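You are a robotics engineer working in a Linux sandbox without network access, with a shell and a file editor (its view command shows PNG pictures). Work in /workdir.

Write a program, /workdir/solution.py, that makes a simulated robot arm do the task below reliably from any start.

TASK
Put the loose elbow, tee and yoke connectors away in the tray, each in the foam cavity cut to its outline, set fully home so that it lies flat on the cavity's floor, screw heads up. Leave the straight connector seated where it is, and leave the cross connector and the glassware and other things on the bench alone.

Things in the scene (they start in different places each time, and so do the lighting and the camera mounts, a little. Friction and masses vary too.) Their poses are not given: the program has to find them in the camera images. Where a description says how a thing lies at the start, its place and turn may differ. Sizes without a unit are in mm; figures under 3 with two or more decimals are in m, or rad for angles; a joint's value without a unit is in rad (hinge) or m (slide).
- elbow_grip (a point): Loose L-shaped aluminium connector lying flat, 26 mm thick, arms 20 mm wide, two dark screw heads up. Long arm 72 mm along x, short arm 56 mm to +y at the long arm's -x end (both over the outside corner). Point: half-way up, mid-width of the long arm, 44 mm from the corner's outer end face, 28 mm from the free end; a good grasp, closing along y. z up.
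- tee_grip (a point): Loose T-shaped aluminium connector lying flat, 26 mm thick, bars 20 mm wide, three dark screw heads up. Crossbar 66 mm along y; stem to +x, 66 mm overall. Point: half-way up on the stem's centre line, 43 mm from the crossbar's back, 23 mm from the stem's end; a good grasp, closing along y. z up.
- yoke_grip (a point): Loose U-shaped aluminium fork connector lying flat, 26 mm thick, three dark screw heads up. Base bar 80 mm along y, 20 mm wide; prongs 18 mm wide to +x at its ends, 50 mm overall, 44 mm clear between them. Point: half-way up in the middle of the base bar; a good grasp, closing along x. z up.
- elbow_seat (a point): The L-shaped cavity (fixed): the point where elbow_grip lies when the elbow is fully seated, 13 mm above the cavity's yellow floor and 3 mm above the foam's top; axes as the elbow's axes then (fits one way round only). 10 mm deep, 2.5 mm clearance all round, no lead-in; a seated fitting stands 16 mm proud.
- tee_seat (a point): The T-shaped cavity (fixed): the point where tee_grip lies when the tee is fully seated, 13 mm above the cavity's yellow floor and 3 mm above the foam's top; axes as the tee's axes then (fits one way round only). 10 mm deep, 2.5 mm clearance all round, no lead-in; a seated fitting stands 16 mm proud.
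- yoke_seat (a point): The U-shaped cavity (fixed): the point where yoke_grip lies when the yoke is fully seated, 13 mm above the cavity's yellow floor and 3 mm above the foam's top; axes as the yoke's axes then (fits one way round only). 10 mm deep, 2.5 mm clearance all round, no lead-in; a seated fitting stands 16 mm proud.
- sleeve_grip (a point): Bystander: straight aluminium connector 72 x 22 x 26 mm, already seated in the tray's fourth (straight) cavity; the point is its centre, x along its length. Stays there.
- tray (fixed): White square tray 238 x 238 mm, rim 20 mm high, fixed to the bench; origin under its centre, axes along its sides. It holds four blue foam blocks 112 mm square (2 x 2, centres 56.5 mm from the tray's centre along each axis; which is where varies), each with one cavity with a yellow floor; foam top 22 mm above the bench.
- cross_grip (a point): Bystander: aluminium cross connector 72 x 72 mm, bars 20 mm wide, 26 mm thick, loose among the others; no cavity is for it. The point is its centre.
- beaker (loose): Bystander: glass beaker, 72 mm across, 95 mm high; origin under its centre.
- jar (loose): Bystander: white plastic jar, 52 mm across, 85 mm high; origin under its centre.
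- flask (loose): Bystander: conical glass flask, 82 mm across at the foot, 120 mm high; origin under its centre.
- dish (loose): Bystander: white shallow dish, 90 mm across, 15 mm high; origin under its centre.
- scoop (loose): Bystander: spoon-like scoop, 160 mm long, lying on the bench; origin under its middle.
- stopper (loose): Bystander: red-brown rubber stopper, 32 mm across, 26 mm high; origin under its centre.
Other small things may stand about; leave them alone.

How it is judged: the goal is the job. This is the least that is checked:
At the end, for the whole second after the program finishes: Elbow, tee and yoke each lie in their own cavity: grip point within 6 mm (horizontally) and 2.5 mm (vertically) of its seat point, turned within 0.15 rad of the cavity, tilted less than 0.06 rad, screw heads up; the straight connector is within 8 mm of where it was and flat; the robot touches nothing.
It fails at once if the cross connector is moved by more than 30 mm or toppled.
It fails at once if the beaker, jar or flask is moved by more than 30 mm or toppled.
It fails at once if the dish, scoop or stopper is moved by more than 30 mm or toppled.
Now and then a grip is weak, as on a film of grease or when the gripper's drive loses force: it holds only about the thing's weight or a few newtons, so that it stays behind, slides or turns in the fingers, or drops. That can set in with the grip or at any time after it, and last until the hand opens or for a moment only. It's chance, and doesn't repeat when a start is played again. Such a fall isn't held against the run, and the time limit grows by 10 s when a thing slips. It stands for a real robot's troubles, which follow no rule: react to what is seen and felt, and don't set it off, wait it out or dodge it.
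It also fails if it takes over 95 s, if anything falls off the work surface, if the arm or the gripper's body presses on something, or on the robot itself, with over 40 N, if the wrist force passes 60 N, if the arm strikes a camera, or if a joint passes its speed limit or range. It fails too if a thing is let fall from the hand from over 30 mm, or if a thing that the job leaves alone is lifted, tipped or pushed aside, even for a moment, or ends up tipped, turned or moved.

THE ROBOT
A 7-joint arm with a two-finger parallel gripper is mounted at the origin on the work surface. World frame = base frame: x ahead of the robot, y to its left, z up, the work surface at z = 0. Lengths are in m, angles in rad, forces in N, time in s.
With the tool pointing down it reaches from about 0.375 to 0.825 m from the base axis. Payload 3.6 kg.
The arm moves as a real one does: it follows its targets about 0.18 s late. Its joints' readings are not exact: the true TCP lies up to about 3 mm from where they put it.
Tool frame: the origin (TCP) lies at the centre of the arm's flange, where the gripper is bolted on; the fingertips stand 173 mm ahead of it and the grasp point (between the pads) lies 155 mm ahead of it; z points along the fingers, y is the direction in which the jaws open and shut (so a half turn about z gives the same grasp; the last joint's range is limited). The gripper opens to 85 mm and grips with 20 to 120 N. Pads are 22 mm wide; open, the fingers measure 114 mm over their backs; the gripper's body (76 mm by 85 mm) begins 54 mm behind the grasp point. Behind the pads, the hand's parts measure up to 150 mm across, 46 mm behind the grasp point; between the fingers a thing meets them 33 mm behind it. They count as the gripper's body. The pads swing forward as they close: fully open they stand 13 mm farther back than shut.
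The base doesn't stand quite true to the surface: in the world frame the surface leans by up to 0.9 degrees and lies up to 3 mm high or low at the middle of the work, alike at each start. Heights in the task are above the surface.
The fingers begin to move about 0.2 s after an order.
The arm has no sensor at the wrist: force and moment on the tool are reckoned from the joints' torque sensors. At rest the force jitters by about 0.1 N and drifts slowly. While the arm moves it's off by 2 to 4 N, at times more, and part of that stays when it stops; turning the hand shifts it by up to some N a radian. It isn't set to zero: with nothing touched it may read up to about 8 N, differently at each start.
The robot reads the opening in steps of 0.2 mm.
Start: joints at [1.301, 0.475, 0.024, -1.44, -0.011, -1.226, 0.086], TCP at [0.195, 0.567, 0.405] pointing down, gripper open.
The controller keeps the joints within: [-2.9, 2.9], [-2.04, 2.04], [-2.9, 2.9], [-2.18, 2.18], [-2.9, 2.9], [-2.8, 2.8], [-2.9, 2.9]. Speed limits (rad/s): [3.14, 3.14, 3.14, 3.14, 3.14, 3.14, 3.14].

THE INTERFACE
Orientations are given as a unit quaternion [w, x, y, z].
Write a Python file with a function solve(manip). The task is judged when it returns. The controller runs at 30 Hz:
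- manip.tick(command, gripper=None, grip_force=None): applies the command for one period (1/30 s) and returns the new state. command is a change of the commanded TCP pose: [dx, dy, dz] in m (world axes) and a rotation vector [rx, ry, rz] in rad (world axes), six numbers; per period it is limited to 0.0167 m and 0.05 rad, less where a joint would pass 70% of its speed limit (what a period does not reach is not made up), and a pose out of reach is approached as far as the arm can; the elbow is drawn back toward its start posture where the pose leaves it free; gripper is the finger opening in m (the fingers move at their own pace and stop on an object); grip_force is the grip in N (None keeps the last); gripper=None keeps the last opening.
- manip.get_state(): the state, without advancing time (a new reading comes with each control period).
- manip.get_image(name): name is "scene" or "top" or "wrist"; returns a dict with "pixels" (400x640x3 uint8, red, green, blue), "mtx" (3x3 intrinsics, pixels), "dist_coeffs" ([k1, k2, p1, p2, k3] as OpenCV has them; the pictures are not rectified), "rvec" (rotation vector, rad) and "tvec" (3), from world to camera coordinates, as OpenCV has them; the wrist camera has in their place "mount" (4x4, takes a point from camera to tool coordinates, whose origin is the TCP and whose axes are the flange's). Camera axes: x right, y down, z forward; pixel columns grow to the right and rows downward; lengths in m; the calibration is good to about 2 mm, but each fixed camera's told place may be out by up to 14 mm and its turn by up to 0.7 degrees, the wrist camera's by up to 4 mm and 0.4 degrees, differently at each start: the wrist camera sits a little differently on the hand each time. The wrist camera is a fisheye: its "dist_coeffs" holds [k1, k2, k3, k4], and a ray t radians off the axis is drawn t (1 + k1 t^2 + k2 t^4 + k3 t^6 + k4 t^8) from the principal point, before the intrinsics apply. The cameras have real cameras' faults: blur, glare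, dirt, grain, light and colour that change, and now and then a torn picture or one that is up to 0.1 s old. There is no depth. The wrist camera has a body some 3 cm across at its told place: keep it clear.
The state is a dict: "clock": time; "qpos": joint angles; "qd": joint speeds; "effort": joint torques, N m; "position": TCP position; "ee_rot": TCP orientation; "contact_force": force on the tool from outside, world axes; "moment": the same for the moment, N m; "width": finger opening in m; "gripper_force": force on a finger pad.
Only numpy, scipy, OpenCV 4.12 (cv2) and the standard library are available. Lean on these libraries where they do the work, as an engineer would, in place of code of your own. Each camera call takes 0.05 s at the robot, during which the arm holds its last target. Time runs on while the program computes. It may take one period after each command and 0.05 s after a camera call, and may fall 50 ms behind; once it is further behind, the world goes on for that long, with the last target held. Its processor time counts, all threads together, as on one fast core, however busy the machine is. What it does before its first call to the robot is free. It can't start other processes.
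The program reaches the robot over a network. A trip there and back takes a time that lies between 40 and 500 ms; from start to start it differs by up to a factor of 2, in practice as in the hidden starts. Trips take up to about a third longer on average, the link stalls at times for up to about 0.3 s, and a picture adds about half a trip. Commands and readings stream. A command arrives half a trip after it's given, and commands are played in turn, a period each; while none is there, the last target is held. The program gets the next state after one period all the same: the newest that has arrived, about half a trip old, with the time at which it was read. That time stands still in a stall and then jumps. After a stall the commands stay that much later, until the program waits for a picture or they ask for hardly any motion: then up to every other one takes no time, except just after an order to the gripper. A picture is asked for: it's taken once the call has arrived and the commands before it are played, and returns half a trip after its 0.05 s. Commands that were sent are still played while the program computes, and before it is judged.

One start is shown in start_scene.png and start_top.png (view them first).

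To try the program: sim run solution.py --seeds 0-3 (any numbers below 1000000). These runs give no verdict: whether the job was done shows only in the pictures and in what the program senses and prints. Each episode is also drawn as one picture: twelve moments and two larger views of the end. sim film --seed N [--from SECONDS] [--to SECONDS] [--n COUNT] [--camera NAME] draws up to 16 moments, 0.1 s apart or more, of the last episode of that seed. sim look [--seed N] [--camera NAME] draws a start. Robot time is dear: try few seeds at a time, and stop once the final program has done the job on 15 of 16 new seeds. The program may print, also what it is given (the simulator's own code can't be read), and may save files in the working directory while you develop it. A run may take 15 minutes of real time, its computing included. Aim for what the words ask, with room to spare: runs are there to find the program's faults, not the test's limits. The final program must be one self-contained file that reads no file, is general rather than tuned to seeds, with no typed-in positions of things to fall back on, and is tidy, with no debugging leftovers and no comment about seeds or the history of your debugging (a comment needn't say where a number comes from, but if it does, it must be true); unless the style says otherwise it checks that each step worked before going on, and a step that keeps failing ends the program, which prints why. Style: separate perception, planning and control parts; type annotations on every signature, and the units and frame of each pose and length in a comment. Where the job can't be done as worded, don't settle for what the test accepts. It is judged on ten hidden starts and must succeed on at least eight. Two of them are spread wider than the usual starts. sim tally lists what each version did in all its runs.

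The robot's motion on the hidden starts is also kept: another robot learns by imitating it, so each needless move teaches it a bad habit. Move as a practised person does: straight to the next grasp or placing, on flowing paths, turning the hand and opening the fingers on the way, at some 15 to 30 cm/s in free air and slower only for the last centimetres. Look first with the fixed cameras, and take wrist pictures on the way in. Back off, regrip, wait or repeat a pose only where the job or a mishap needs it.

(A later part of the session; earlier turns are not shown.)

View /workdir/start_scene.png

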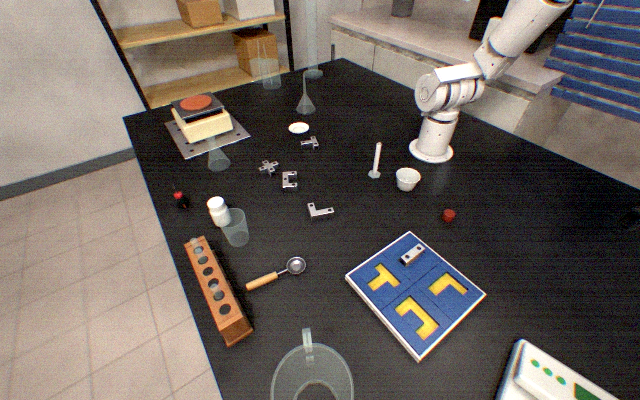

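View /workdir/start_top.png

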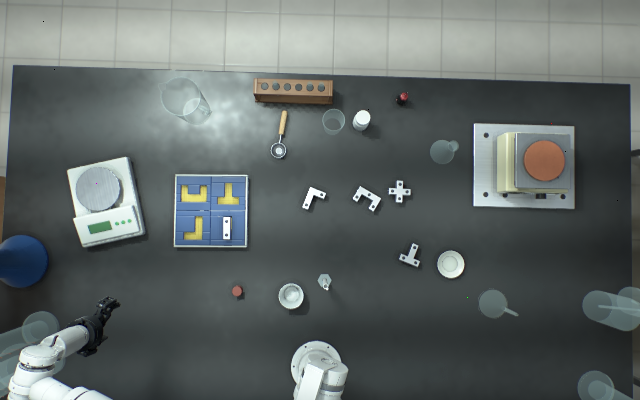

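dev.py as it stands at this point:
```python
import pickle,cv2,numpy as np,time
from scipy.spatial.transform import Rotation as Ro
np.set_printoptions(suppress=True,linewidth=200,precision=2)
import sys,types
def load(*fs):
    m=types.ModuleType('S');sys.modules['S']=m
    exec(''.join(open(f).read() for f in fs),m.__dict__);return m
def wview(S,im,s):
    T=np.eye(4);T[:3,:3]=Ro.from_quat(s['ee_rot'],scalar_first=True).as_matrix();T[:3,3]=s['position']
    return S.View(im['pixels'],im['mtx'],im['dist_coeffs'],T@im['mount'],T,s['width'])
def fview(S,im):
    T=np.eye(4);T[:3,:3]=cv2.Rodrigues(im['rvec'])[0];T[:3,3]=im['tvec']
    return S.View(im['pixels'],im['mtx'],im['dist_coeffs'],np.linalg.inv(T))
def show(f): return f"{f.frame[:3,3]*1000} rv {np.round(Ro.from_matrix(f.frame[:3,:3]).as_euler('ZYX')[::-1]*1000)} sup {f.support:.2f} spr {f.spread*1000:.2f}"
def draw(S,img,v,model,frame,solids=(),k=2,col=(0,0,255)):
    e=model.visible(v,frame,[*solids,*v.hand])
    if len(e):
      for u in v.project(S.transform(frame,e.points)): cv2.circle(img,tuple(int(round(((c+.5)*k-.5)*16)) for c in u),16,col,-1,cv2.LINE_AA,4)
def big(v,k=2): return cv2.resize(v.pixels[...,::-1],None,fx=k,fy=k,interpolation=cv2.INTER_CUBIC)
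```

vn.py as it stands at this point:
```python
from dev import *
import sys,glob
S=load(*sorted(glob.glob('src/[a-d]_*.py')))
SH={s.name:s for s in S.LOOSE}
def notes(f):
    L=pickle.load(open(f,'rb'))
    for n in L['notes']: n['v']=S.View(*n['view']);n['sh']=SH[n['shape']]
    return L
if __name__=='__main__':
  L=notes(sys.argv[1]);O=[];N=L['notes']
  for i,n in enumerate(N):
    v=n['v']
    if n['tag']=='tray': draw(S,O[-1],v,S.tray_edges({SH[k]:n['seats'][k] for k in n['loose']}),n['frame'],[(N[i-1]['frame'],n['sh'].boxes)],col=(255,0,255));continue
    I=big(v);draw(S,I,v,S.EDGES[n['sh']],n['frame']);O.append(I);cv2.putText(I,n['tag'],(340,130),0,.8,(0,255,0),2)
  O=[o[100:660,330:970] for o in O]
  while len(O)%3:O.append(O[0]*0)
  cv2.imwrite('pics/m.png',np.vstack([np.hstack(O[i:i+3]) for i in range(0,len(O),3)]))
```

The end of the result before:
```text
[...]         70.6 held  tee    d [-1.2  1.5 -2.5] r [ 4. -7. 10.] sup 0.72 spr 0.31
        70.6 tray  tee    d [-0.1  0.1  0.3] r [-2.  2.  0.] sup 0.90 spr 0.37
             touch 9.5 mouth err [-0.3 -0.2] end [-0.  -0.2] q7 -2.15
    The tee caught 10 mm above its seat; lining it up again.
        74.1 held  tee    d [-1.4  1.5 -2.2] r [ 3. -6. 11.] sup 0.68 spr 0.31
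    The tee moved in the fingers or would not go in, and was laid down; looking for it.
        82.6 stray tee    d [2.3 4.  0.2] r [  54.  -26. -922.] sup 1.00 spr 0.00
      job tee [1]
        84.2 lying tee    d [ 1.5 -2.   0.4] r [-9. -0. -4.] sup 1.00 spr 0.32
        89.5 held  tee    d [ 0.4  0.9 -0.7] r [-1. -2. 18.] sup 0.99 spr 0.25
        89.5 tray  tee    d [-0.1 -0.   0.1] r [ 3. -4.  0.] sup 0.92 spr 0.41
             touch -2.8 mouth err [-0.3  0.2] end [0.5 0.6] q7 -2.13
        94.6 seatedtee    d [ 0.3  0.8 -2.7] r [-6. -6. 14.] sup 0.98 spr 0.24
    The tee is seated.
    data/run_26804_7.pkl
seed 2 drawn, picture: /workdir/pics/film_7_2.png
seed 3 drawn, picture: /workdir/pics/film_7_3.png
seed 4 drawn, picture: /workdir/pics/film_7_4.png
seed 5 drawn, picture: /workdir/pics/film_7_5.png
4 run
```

```bash
cd /workdir; cat > vn.py <<'E'
from dev import *
import sys,glob
S=load(*sorted(glob.glob('src/[a-d]_*.py')))
SH={s.name:s for s in (*S.LOOSE,S.CROSS)}
def notes(f):
    L=pickle.load(open(f,'rb'))
    for n in L['notes']:
        n['v']=S.View(*n['view']);n['sh']=SH[n['shape']]
        if 'lying' in n: n['b']=S.Bench(n['tray'],{SH[k]:f for k,f in n['seats'].items()},{SH[k]:f for k,f in n['lying'].items()},np.empty((0,2)),True)
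    return L
if __name__=='__main__':
  O=[]
  for a in sys.argv[1:]:
    f,sel=a.split(':');L=notes(glob.glob(f'data/run_*_{f}.pkl')[0]);N=L['notes']
    for i in map(int,sel.split(',')):
      n=N[i];v=n['v'];I=big(v);draw(S,I,v,S.EDGES[n['sh']],n['frame']);O.append(I);cv2.putText(I,f"{f}:{i} "+n['tag'],(260,90),0,.8,(0,255,0),2)
      if i+1<len(N) and N[i+1]['tag']=='tray':
        m=N[i+1];draw(S,I,v,S.tray_edges({SH[k]:m['seats'][k] for k in m['loose']}),m['frame'],[(n['frame'],n['sh'].boxes),*m['b'].solids(n['sh'])],col=(255,0,255))
  O=[o[60:660,240:1040] for o in O]
  while len(O)%2:O.append(O[0]*0)
  cv2.imwrite('pics/m.png',np.vstack([np.hstack(O[i:i+2]) for i in range(0,len(O),2)]))
E
python3 vn.py 7:8,9,27 4:5,11 5:9
```

View /workdir/pics/m.png

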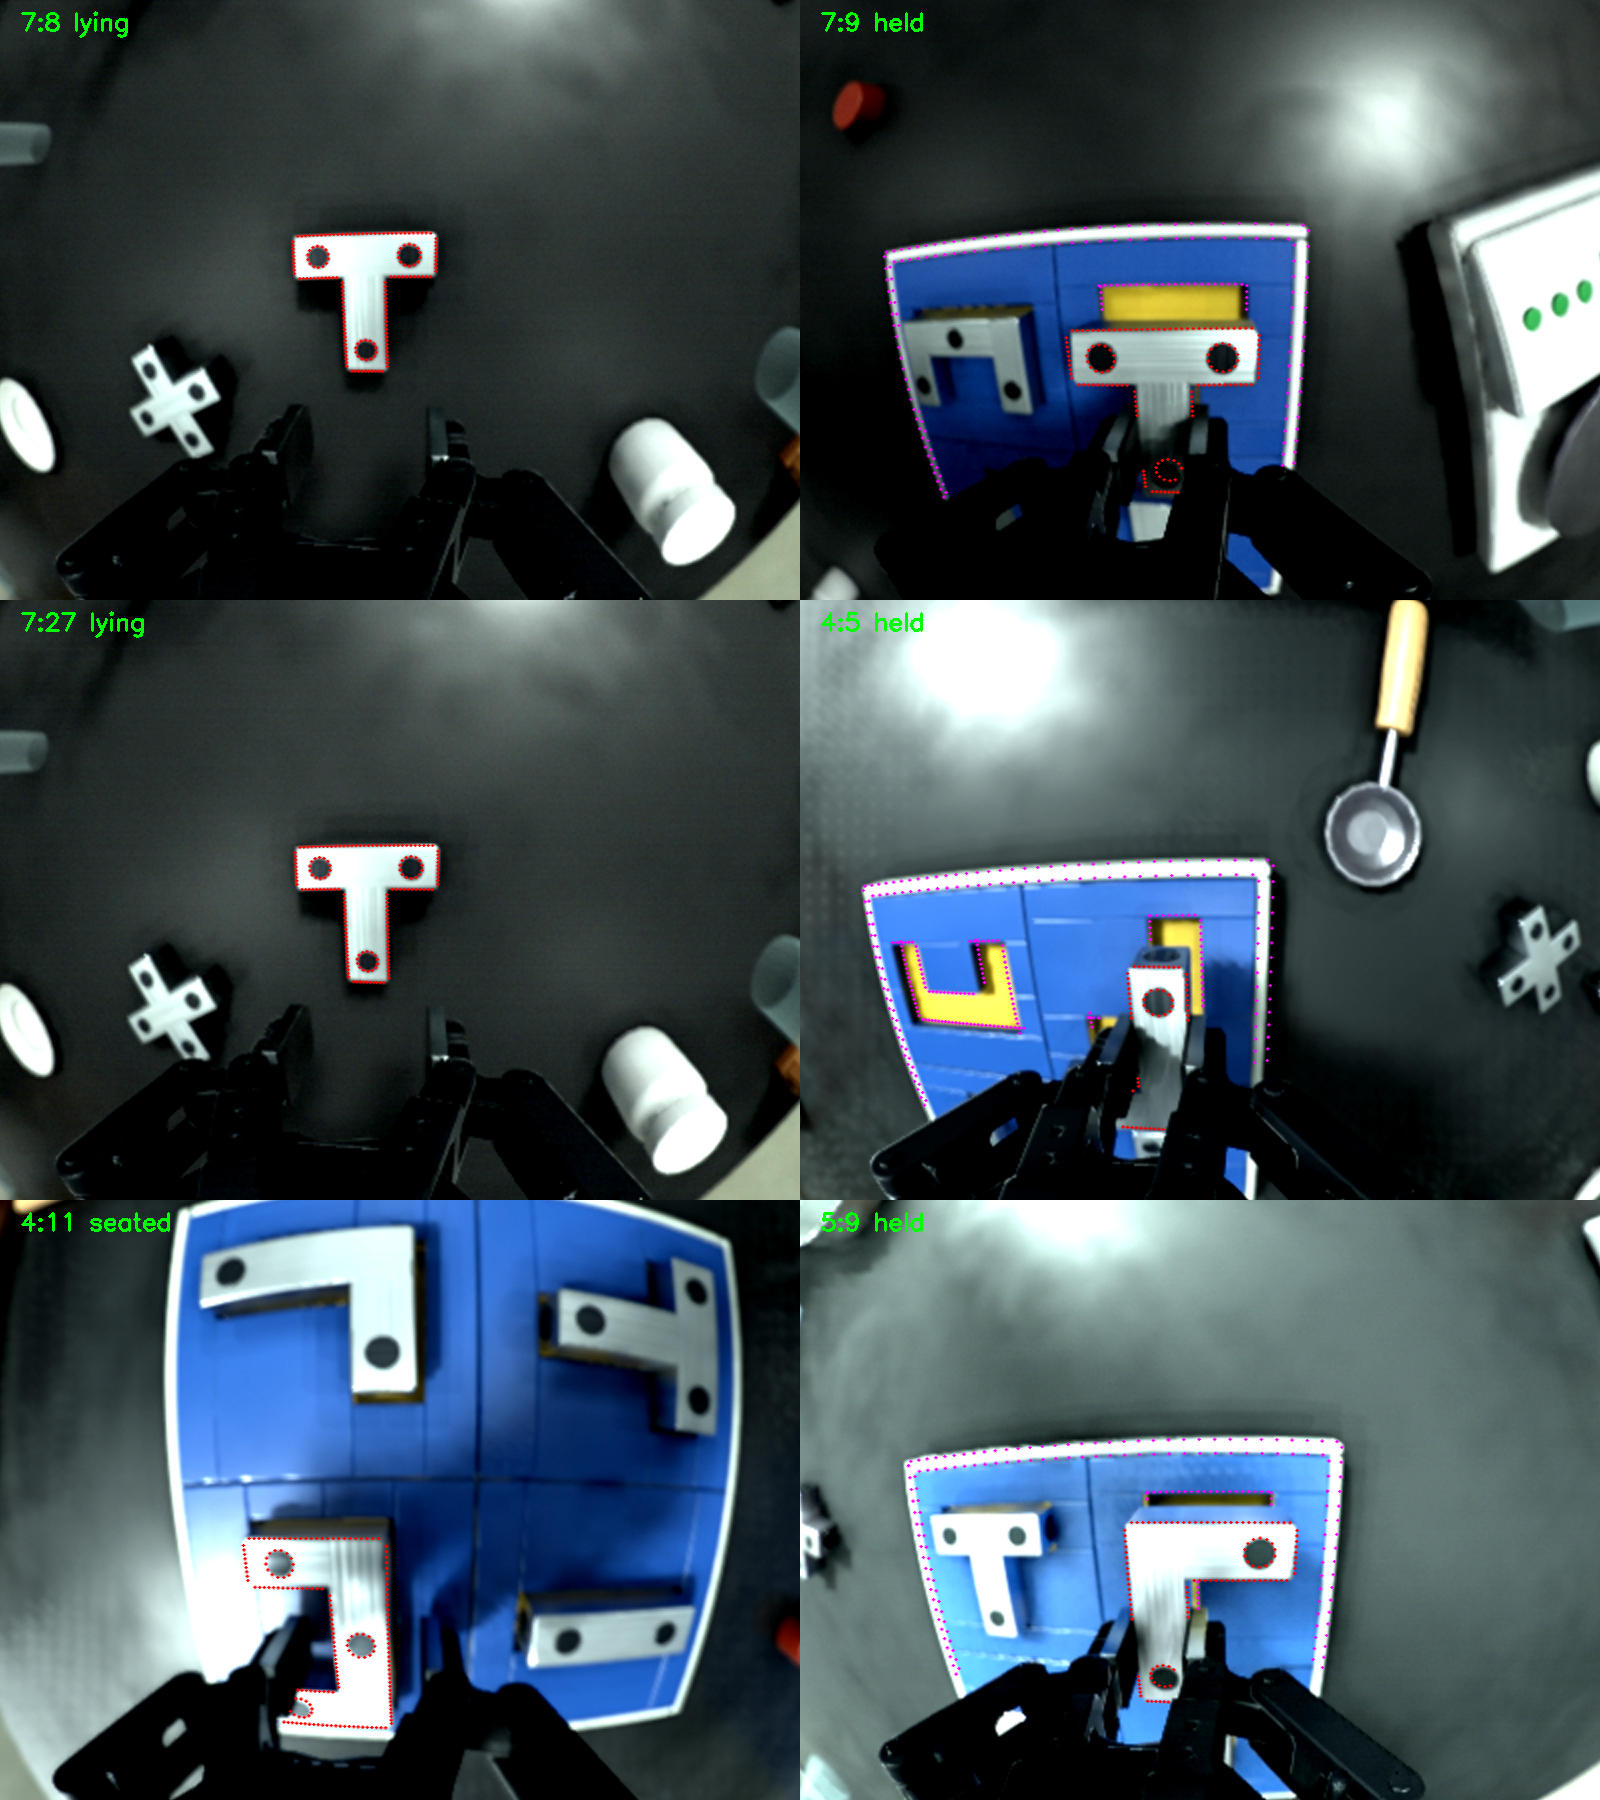

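```bash
cd /workdir; cat > t9.py <<'E'
from vn import *
L=notes(glob.glob('data/run_*_7.pkl')[0]);N=L['notes']
for i,n in enumerate(N):
  if n['tag']=='held':
    f=S.fit_edges(n['v'],S.EDGES[n['sh']],n['frame'],(.01,.01,.01,.2,.2,.1));f=S.fit_edges(n['v'],S.EDGES[n['sh']],f.frame,(.01,.01,.01,.2,.2,.1));d=np.linalg.inv(n['ref'])@f.frame
    print(i,n['shape'],d[:3,3]*1000,Ro.from_matrix(d[:3,:3]).as_rotvec()*1000,f.support,n['v'].opening)
k=N[8]['tick'];T=L['ticks']
for t in T[k+30:k+80:2]: s=t[2];print(round(s['clock'],2),s['position']*1000,s['contact_force'].round(1),round(s['width'],4),round(s['gripper_force']))
O=[]
for n in (N[9],N[-3],notes(glob.glob('data/run_*_4.pkl')[0])['notes'][6]):
    v=n['v'];I=big(v,4)
    if n['tag']=='held': draw(S,I,v,S.EDGES[n['sh']],n['frame'],k=4);O.append(I[680:1230,950:1600])
    else: draw(S,I,v,S.tray_edges({SH[k]:n['seats'][k] for k in n['loose']}),n['frame'],k=4);O.append(I[560:1110,600:1900])
cv2.imwrite('pics/m.png',np.vstack([np.hstack(O[:2]),O[2]]))
E
python3 t9.py; sim film --seed 5 --from 31 --to 38 --n 8 --camera scene
```

View /workdir/pics/m.png

```text
1 elbow [ -6.5    2.18 -11.15] [ 83.36  77.94 -13.28] 0.8545454545454545 0.018868
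5 yoke [ 1.79 -0.09 -0.22] [-19.4  -54.86   6.04] 0.9655172413793104 0.018868
9 tee [ 1.8   0.63 -1.14] [ -26.11 -135.28    0.81] 0.9481481481481482 0.01869
11 tee [1.5  1.39 0.44] [   8.33 -149.93   11.05] 0.8695652173913043 0.01869
13 tee [ 1.66  1.22 -0.05] [   3.9  -147.56    9.46] 0.8978102189781022 0.01869
15 tee [1.57 1.34 0.32] [   8.73 -150.31   10.42] 0.8840579710144928 0.01869
19 tee [ 1.64  0.82 -1.7 ] [ -18.09 -148.73    3.64] 0.9202898550724637 0.01869
21 tee [ 1.42  1.34 -0.07] [   1.84 -170.83    9.26] 0.8832116788321168 0.01869
23 tee [ 1.49  1.33 -0.3 ] [   6.13 -170.84   10.62] 0.8686131386861314 0.01869
25 tee [ 1.55  1.28 -0.58] [   4.77 -167.04    9.75] 0.8832116788321168 0.01869
28 tee [ 0.69  0.68 -1.19] [-7.31 -7.34 17.02] 0.9781021897810219 0.018868
30.69 [ 537.94 -130.79  194.17] [-1.5 -2.8 -0.9] 0.044 0
30.76 [ 537.82 -130.77  190.2 ] [-1.5 -1.2 -1.2] 0.044 0
30.82 [ 537.78 -130.77  187.67] [-1.  -4.  -0.1] 0.044 0
30.89 [ 537.78 -130.77  186.27] [ 0.3 -3.7 -1.1] 0.044 0
30.96 [ 537.77 -130.76  185.57] [ 0.5 -2.8 -2.6] 0.044 0
31.03 [ 537.67 -130.73  185.14] [ 1.2 -2.4 -1.2] 0.0404 0
31.09 [ 537.55 -130.69  184.93] [-0.1 -2.3 -1.4] 0.032 0
31.16 [ 537.34 -130.68  184.76] [-0.1 -4.6 -0.4] 0.0219 0
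31.23 [ 537.82 -130.76  184.89] [-1.2 -2.8 10.5] 0.0189 42
31.29 [ 537.69 -130.75  184.92] [-1.1 -3.7  4.8] 0.0189 41
31.36 [ 537.59 -130.73  184.91] [-0.8 -3.   5.2] 0.0189 41
31.43 [ 537.51 -130.71  184.9 ] [-0.  -3.2  7.1] 0.0189 42
31.49 [ 537.48 -130.71  184.91] [-0.  -3.3  5.4] 0.0189 41
31.57 [ 537.31 -130.68  184.94] [-1.  -4.   2.9] 0.0189 41
31.63 [ 536.86 -130.48  185.07] [-1.1 -3.  -1.6] 0.0189 41
31.7 [ 536.55 -130.37  185.88] [-1.3 -2.6 -2.9] 0.0189 41
31.77 [ 536.69 -130.42  189.81] [-1.5 -3.1 -2.2] 0.0189 41
31.83 [ 537.1  -130.53  196.31] [-0.1 -2.8 -2.1] 0.0189 41
31.89 [ 537.38 -130.59  203.39] [-0.8 -5.  -3.3] 0.0189 41
31.96 [ 537.61 -130.54  212.45] [ 0.8 -3.3 -1.1] 0.0189 41
32.02 [ 537.67 -129.93  221.93] [-0.8 -3.7 -2.3] 0.0189 41
32.1 [ 537.31 -128.07  232.25] [ 1.1 -3.7 -2.1] 0.0189 41
32.17 [ 536.33 -125.31  240.46] [-1.7 -3.9 -0.7] 0.0189 41
32.23 [ 535.58 -121.46  247.14] [ 0.3 -2.5 -3.4] 0.0189 41
32.29 [ 535.31 -111.19  253.36] [-0.6 -6.1  0.3] 0.0189 41
picture: /workdir/pics/part_0_5.png
```

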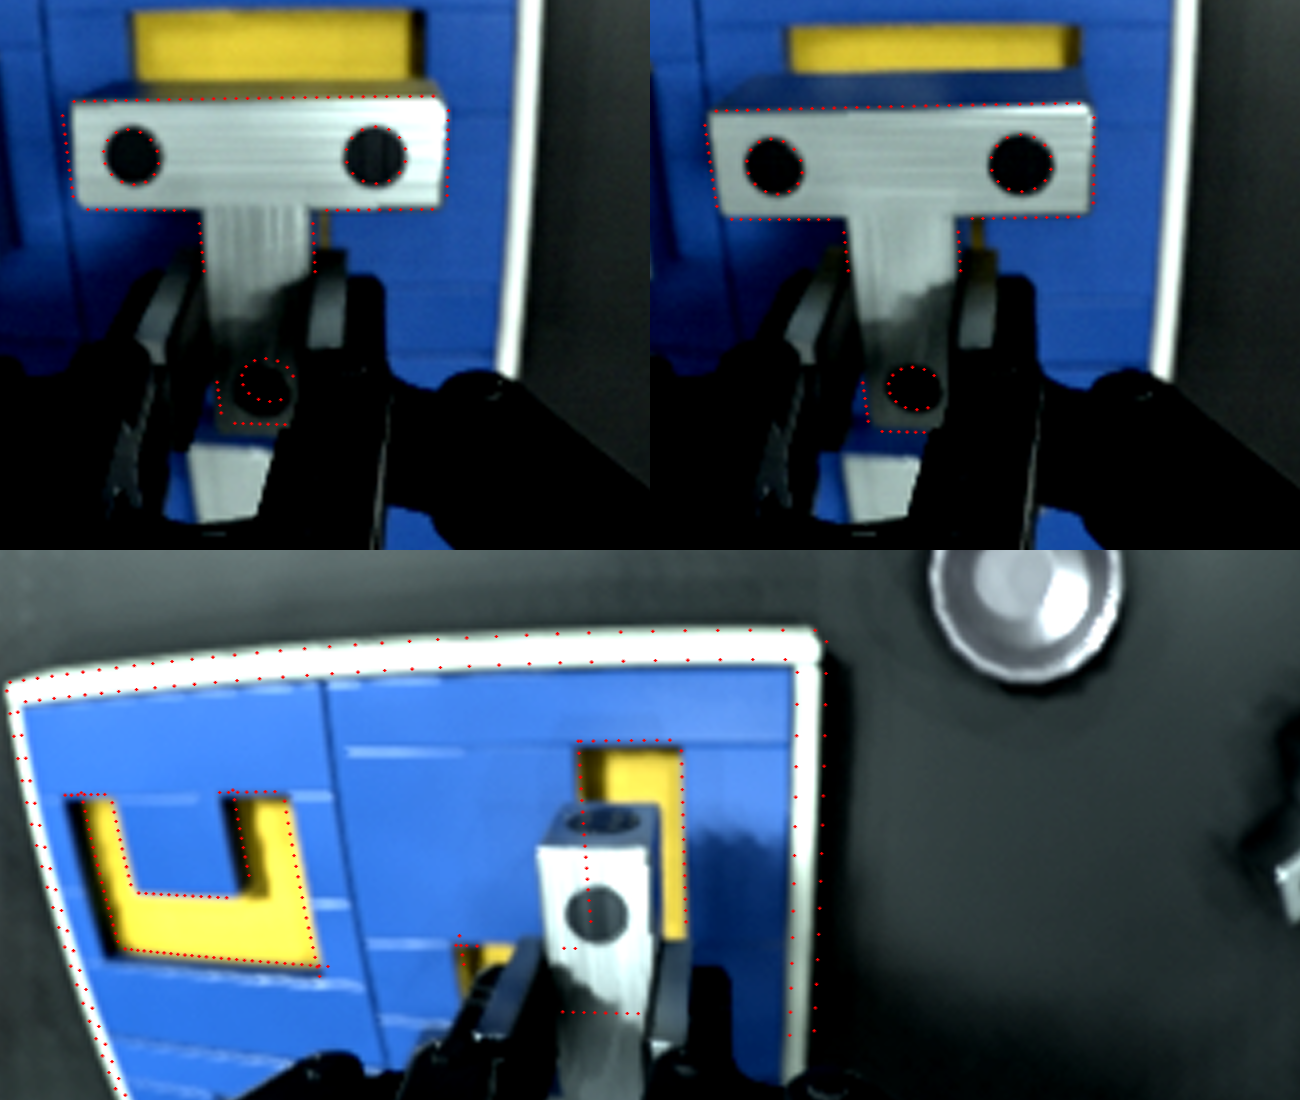

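```bash
cd /workdir; cat > t10.py <<'E'
from vn import *
L=notes(glob.glob('data/run_*_7.pkl')[0]);T=L['ticks'];pw=None
for t in T:
    s=t[2];w=(round(s['width'],4),round(s['gripper_force']/5))
    if w!=pw and .017<s['width']<.02: print(round(s['clock'],2),w,round(s['position'][2]*1000),end=' | ')
    pw=w
print()
# residual statistics by edge class
import collections
R=collections.defaultdict(list)
for f in sorted(glob.glob('data/run_*_[4-7].pkl')):
  L=notes(f);k=0
  for i,n in enumerate(L['notes']):
    if n['tag']!='tray' or k>2 or L['notes'][i-1]['tag']!='held':continue
    k+=1;v=n['v'];b=n['b'];sol=[(L['notes'][i-1]['frame'],n['sh'].boxes),*b.solids(n['sh'])]
    m=S.tray_edges({s:b.seats[s] for s in b.to_do});fr=n['frame']
    for it in range(3): ft=S.fit_edges(v,m,fr,(.02,.02,.01,.03,.03,.05),None,sol);fr=ft.frame
    e=m.visible(v,fr,[*sol,*v.hand]);sh,ok=S.find_steps(v,e,fr,.004)
    eye=S.transform(np.linalg.inv(fr),v.eye);t=((eye-e.points)*e.normals).sum(1)/eye[2]
    for g in range(3):
        for lo,hi in((-9,-.6),(-.6,-.3),(-.3,0),(0,.3),(.3,.6),(.6,9)):
            q=ok&(e.group==g)&(t>lo)&(t<=hi)
            if q.sum()>4:R[g,lo].append(np.median(sh[q])*1000)
    touch=[p for p in L['press'] if p[0]>n['tick']][0][2]
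    seat=(fr@b.seats[n['sh']])[:3,3]-(n['frame']@b.seats[n['sh']])[:3,3]
    print(f[-5],n['shape'],'normal',n['frame'][:2,2]*1000,'->',fr[:2,2]*1000,'seat move',seat*1000,'touch',round(touch*1000,1),'->',round((touch-seat[2])*1000,1),round(ft.support,2),'yaw',round(S.yaw_of(v.tool),1))
for k in sorted(R):print(k,len(R[k]),np.round(np.median(R[k]),2),np.round(np.std(R[k]),2))
E
python3 t10.py
```

```text
7.29 (0.0189, 8) 185 | 7.36 (0.0189, 9) 185 | 7.62 (0.0189, 8) 185 | 19.36 (0.0189, 8) 189 | 25.57 (0.0189, 9) 203 | 31.19 (0.0189, 8) 185 | 32.79 (0.0196, 3) 261 | 32.83 (0.0196, 2) 261 | 32.87 (0.0187, 9) 261 | 37.42 (0.0187, 10) 217 | 37.48 (0.0187, 9) 217 | 41.04 (0.0187, 10) 216 | 41.08 (0.0187, 9) 216 | 44.57 (0.0187, 10) 216 | 44.87 (0.0187, 9) 217 | 48.17 (0.0187, 10) 216 | 48.49 (0.0187, 9) 216 | 54.36 (0.0187, 10) 191 | 54.78 (0.0187, 9) 190 | 60.32 (0.0189, 8) 186 | 61.88 (0.0196, 4) 261 | 61.91 (0.0196, 3) 261 | 61.94 (0.0187, 9) 261 | 66.2 (0.0187, 10) 218 | 66.28 (0.0187, 9) 218 | 69.6 (0.0187, 10) 218 | 69.96 (0.0187, 9) 218 | 73.15 (0.0187, 10) 218 | 73.44 (0.0187, 9) 218 | 79.87 (0.0187, 10) 192 | 80.37 (0.0187, 9) 190 | 80.57 (0.0192, 6) 193 | 85.74 (0.0189, 8) 186 | 85.75 (0.0189, 9) 186 | 85.83 (0.0189, 8) 186 | 93.88 (0.0189, 9) 204 | 94.08 (0.0189, 8) 204 | 94.14 (0.0194, 5) 204 | 
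4 tee normal [ -7.94 -18.15] -> [ -8.79 -19.26] seat move [-0.01 -0.04 -0.15] touch -2.4 -> -2.3 0.81 yaw 0.1
4 elbow normal [ 0.42 13.33] -> [ 0.74 19.71] seat move [0.03 0.12 0.8 ] touch -6.3 -> -7.1 0.8 yaw 0.1
4 yoke normal [-11.46 -17.09] -> [-12.84 -18.69] seat move [-0.11 -0.07  0.31] touch 0.7 -> 0.4 0.92 yaw -1.5
7 elbow normal [  5.9  -14.22] -> [  7.93 -17.63] seat move [ 0.1  -0.17  0.31] touch 1.5 -> 1.2 0.87 yaw -0.2
7 yoke normal [ -1.02 -19.23] -> [ -2.02 -18.9 ] seat move [-0.04  0.03 -0.05] touch -2.6 -> -2.5 0.97 yaw 1.4
7 tee normal [  0.75 -30.71] -> [  0.04 -33.95] seat move [-0.13 -0.06  0.67] touch 8.0 -> 7.3 0.92 yaw 3.0
5 yoke normal [  1.8 -31.9] -> [  1.11 -34.4 ] seat move [ 0.03 -0.02 -0.05] touch -0.4 -> -0.3 0.73 yaw -1.9
5 tee normal [-1.91 -8.72] -> [-2.1  -8.63] seat move [ 0.01 -0.04  0.08] touch -2.3 -> -2.4 0.93 yaw -0.3
5 elbow normal [ -3.4  -26.41] -> [16.02 20.48] seat move [ 1.35  2.23 -5.21] touch 3.5 -> 8.7 0.85 yaw 2.9
6 tee normal [13.18 -8.62] -> [ 23.41 -10.66] seat move [ 0.05 -0.04 -0.07] touch -1.3 -> -1.3 0.76 yaw -0.3
6 yoke normal [-9.92  7.85] -> [-24.66  11.91] seat move [-0.52  0.66  1.16] touch -0.2 -> -1.3 0.73 yaw 1.3
6 elbow normal [ -6.55 -16.34] -> [ -7.23 -18.52] seat move [-0.11 -0.16  0.11] touch -1.3 -> -1.4 0.93 yaw -0.3
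(0, -9) 11 -0.03 0.84
(0, -0.6) 7 -0.16 0.59
(0, -0.3) 7 -0.23 0.81
(0, 0) 7 0.33 0.79
(1, -0.3) 7 -0.41 0.86
(1, 0) 8 0.37 0.53
(1, 0.3) 7 0.5 0.63
(1, 0.6) 12 1.66 0.95
(2, -9) 6 1.1 1.21
(2, -0.6) 8 0.95 0.62
(2, -0.3) 7 0.19 0.67
(2, 0) 12 -0.09 0.93
(2, 0.3) 7 0.47 0.4
(2, 0.6) 6 0.75 0.38
```

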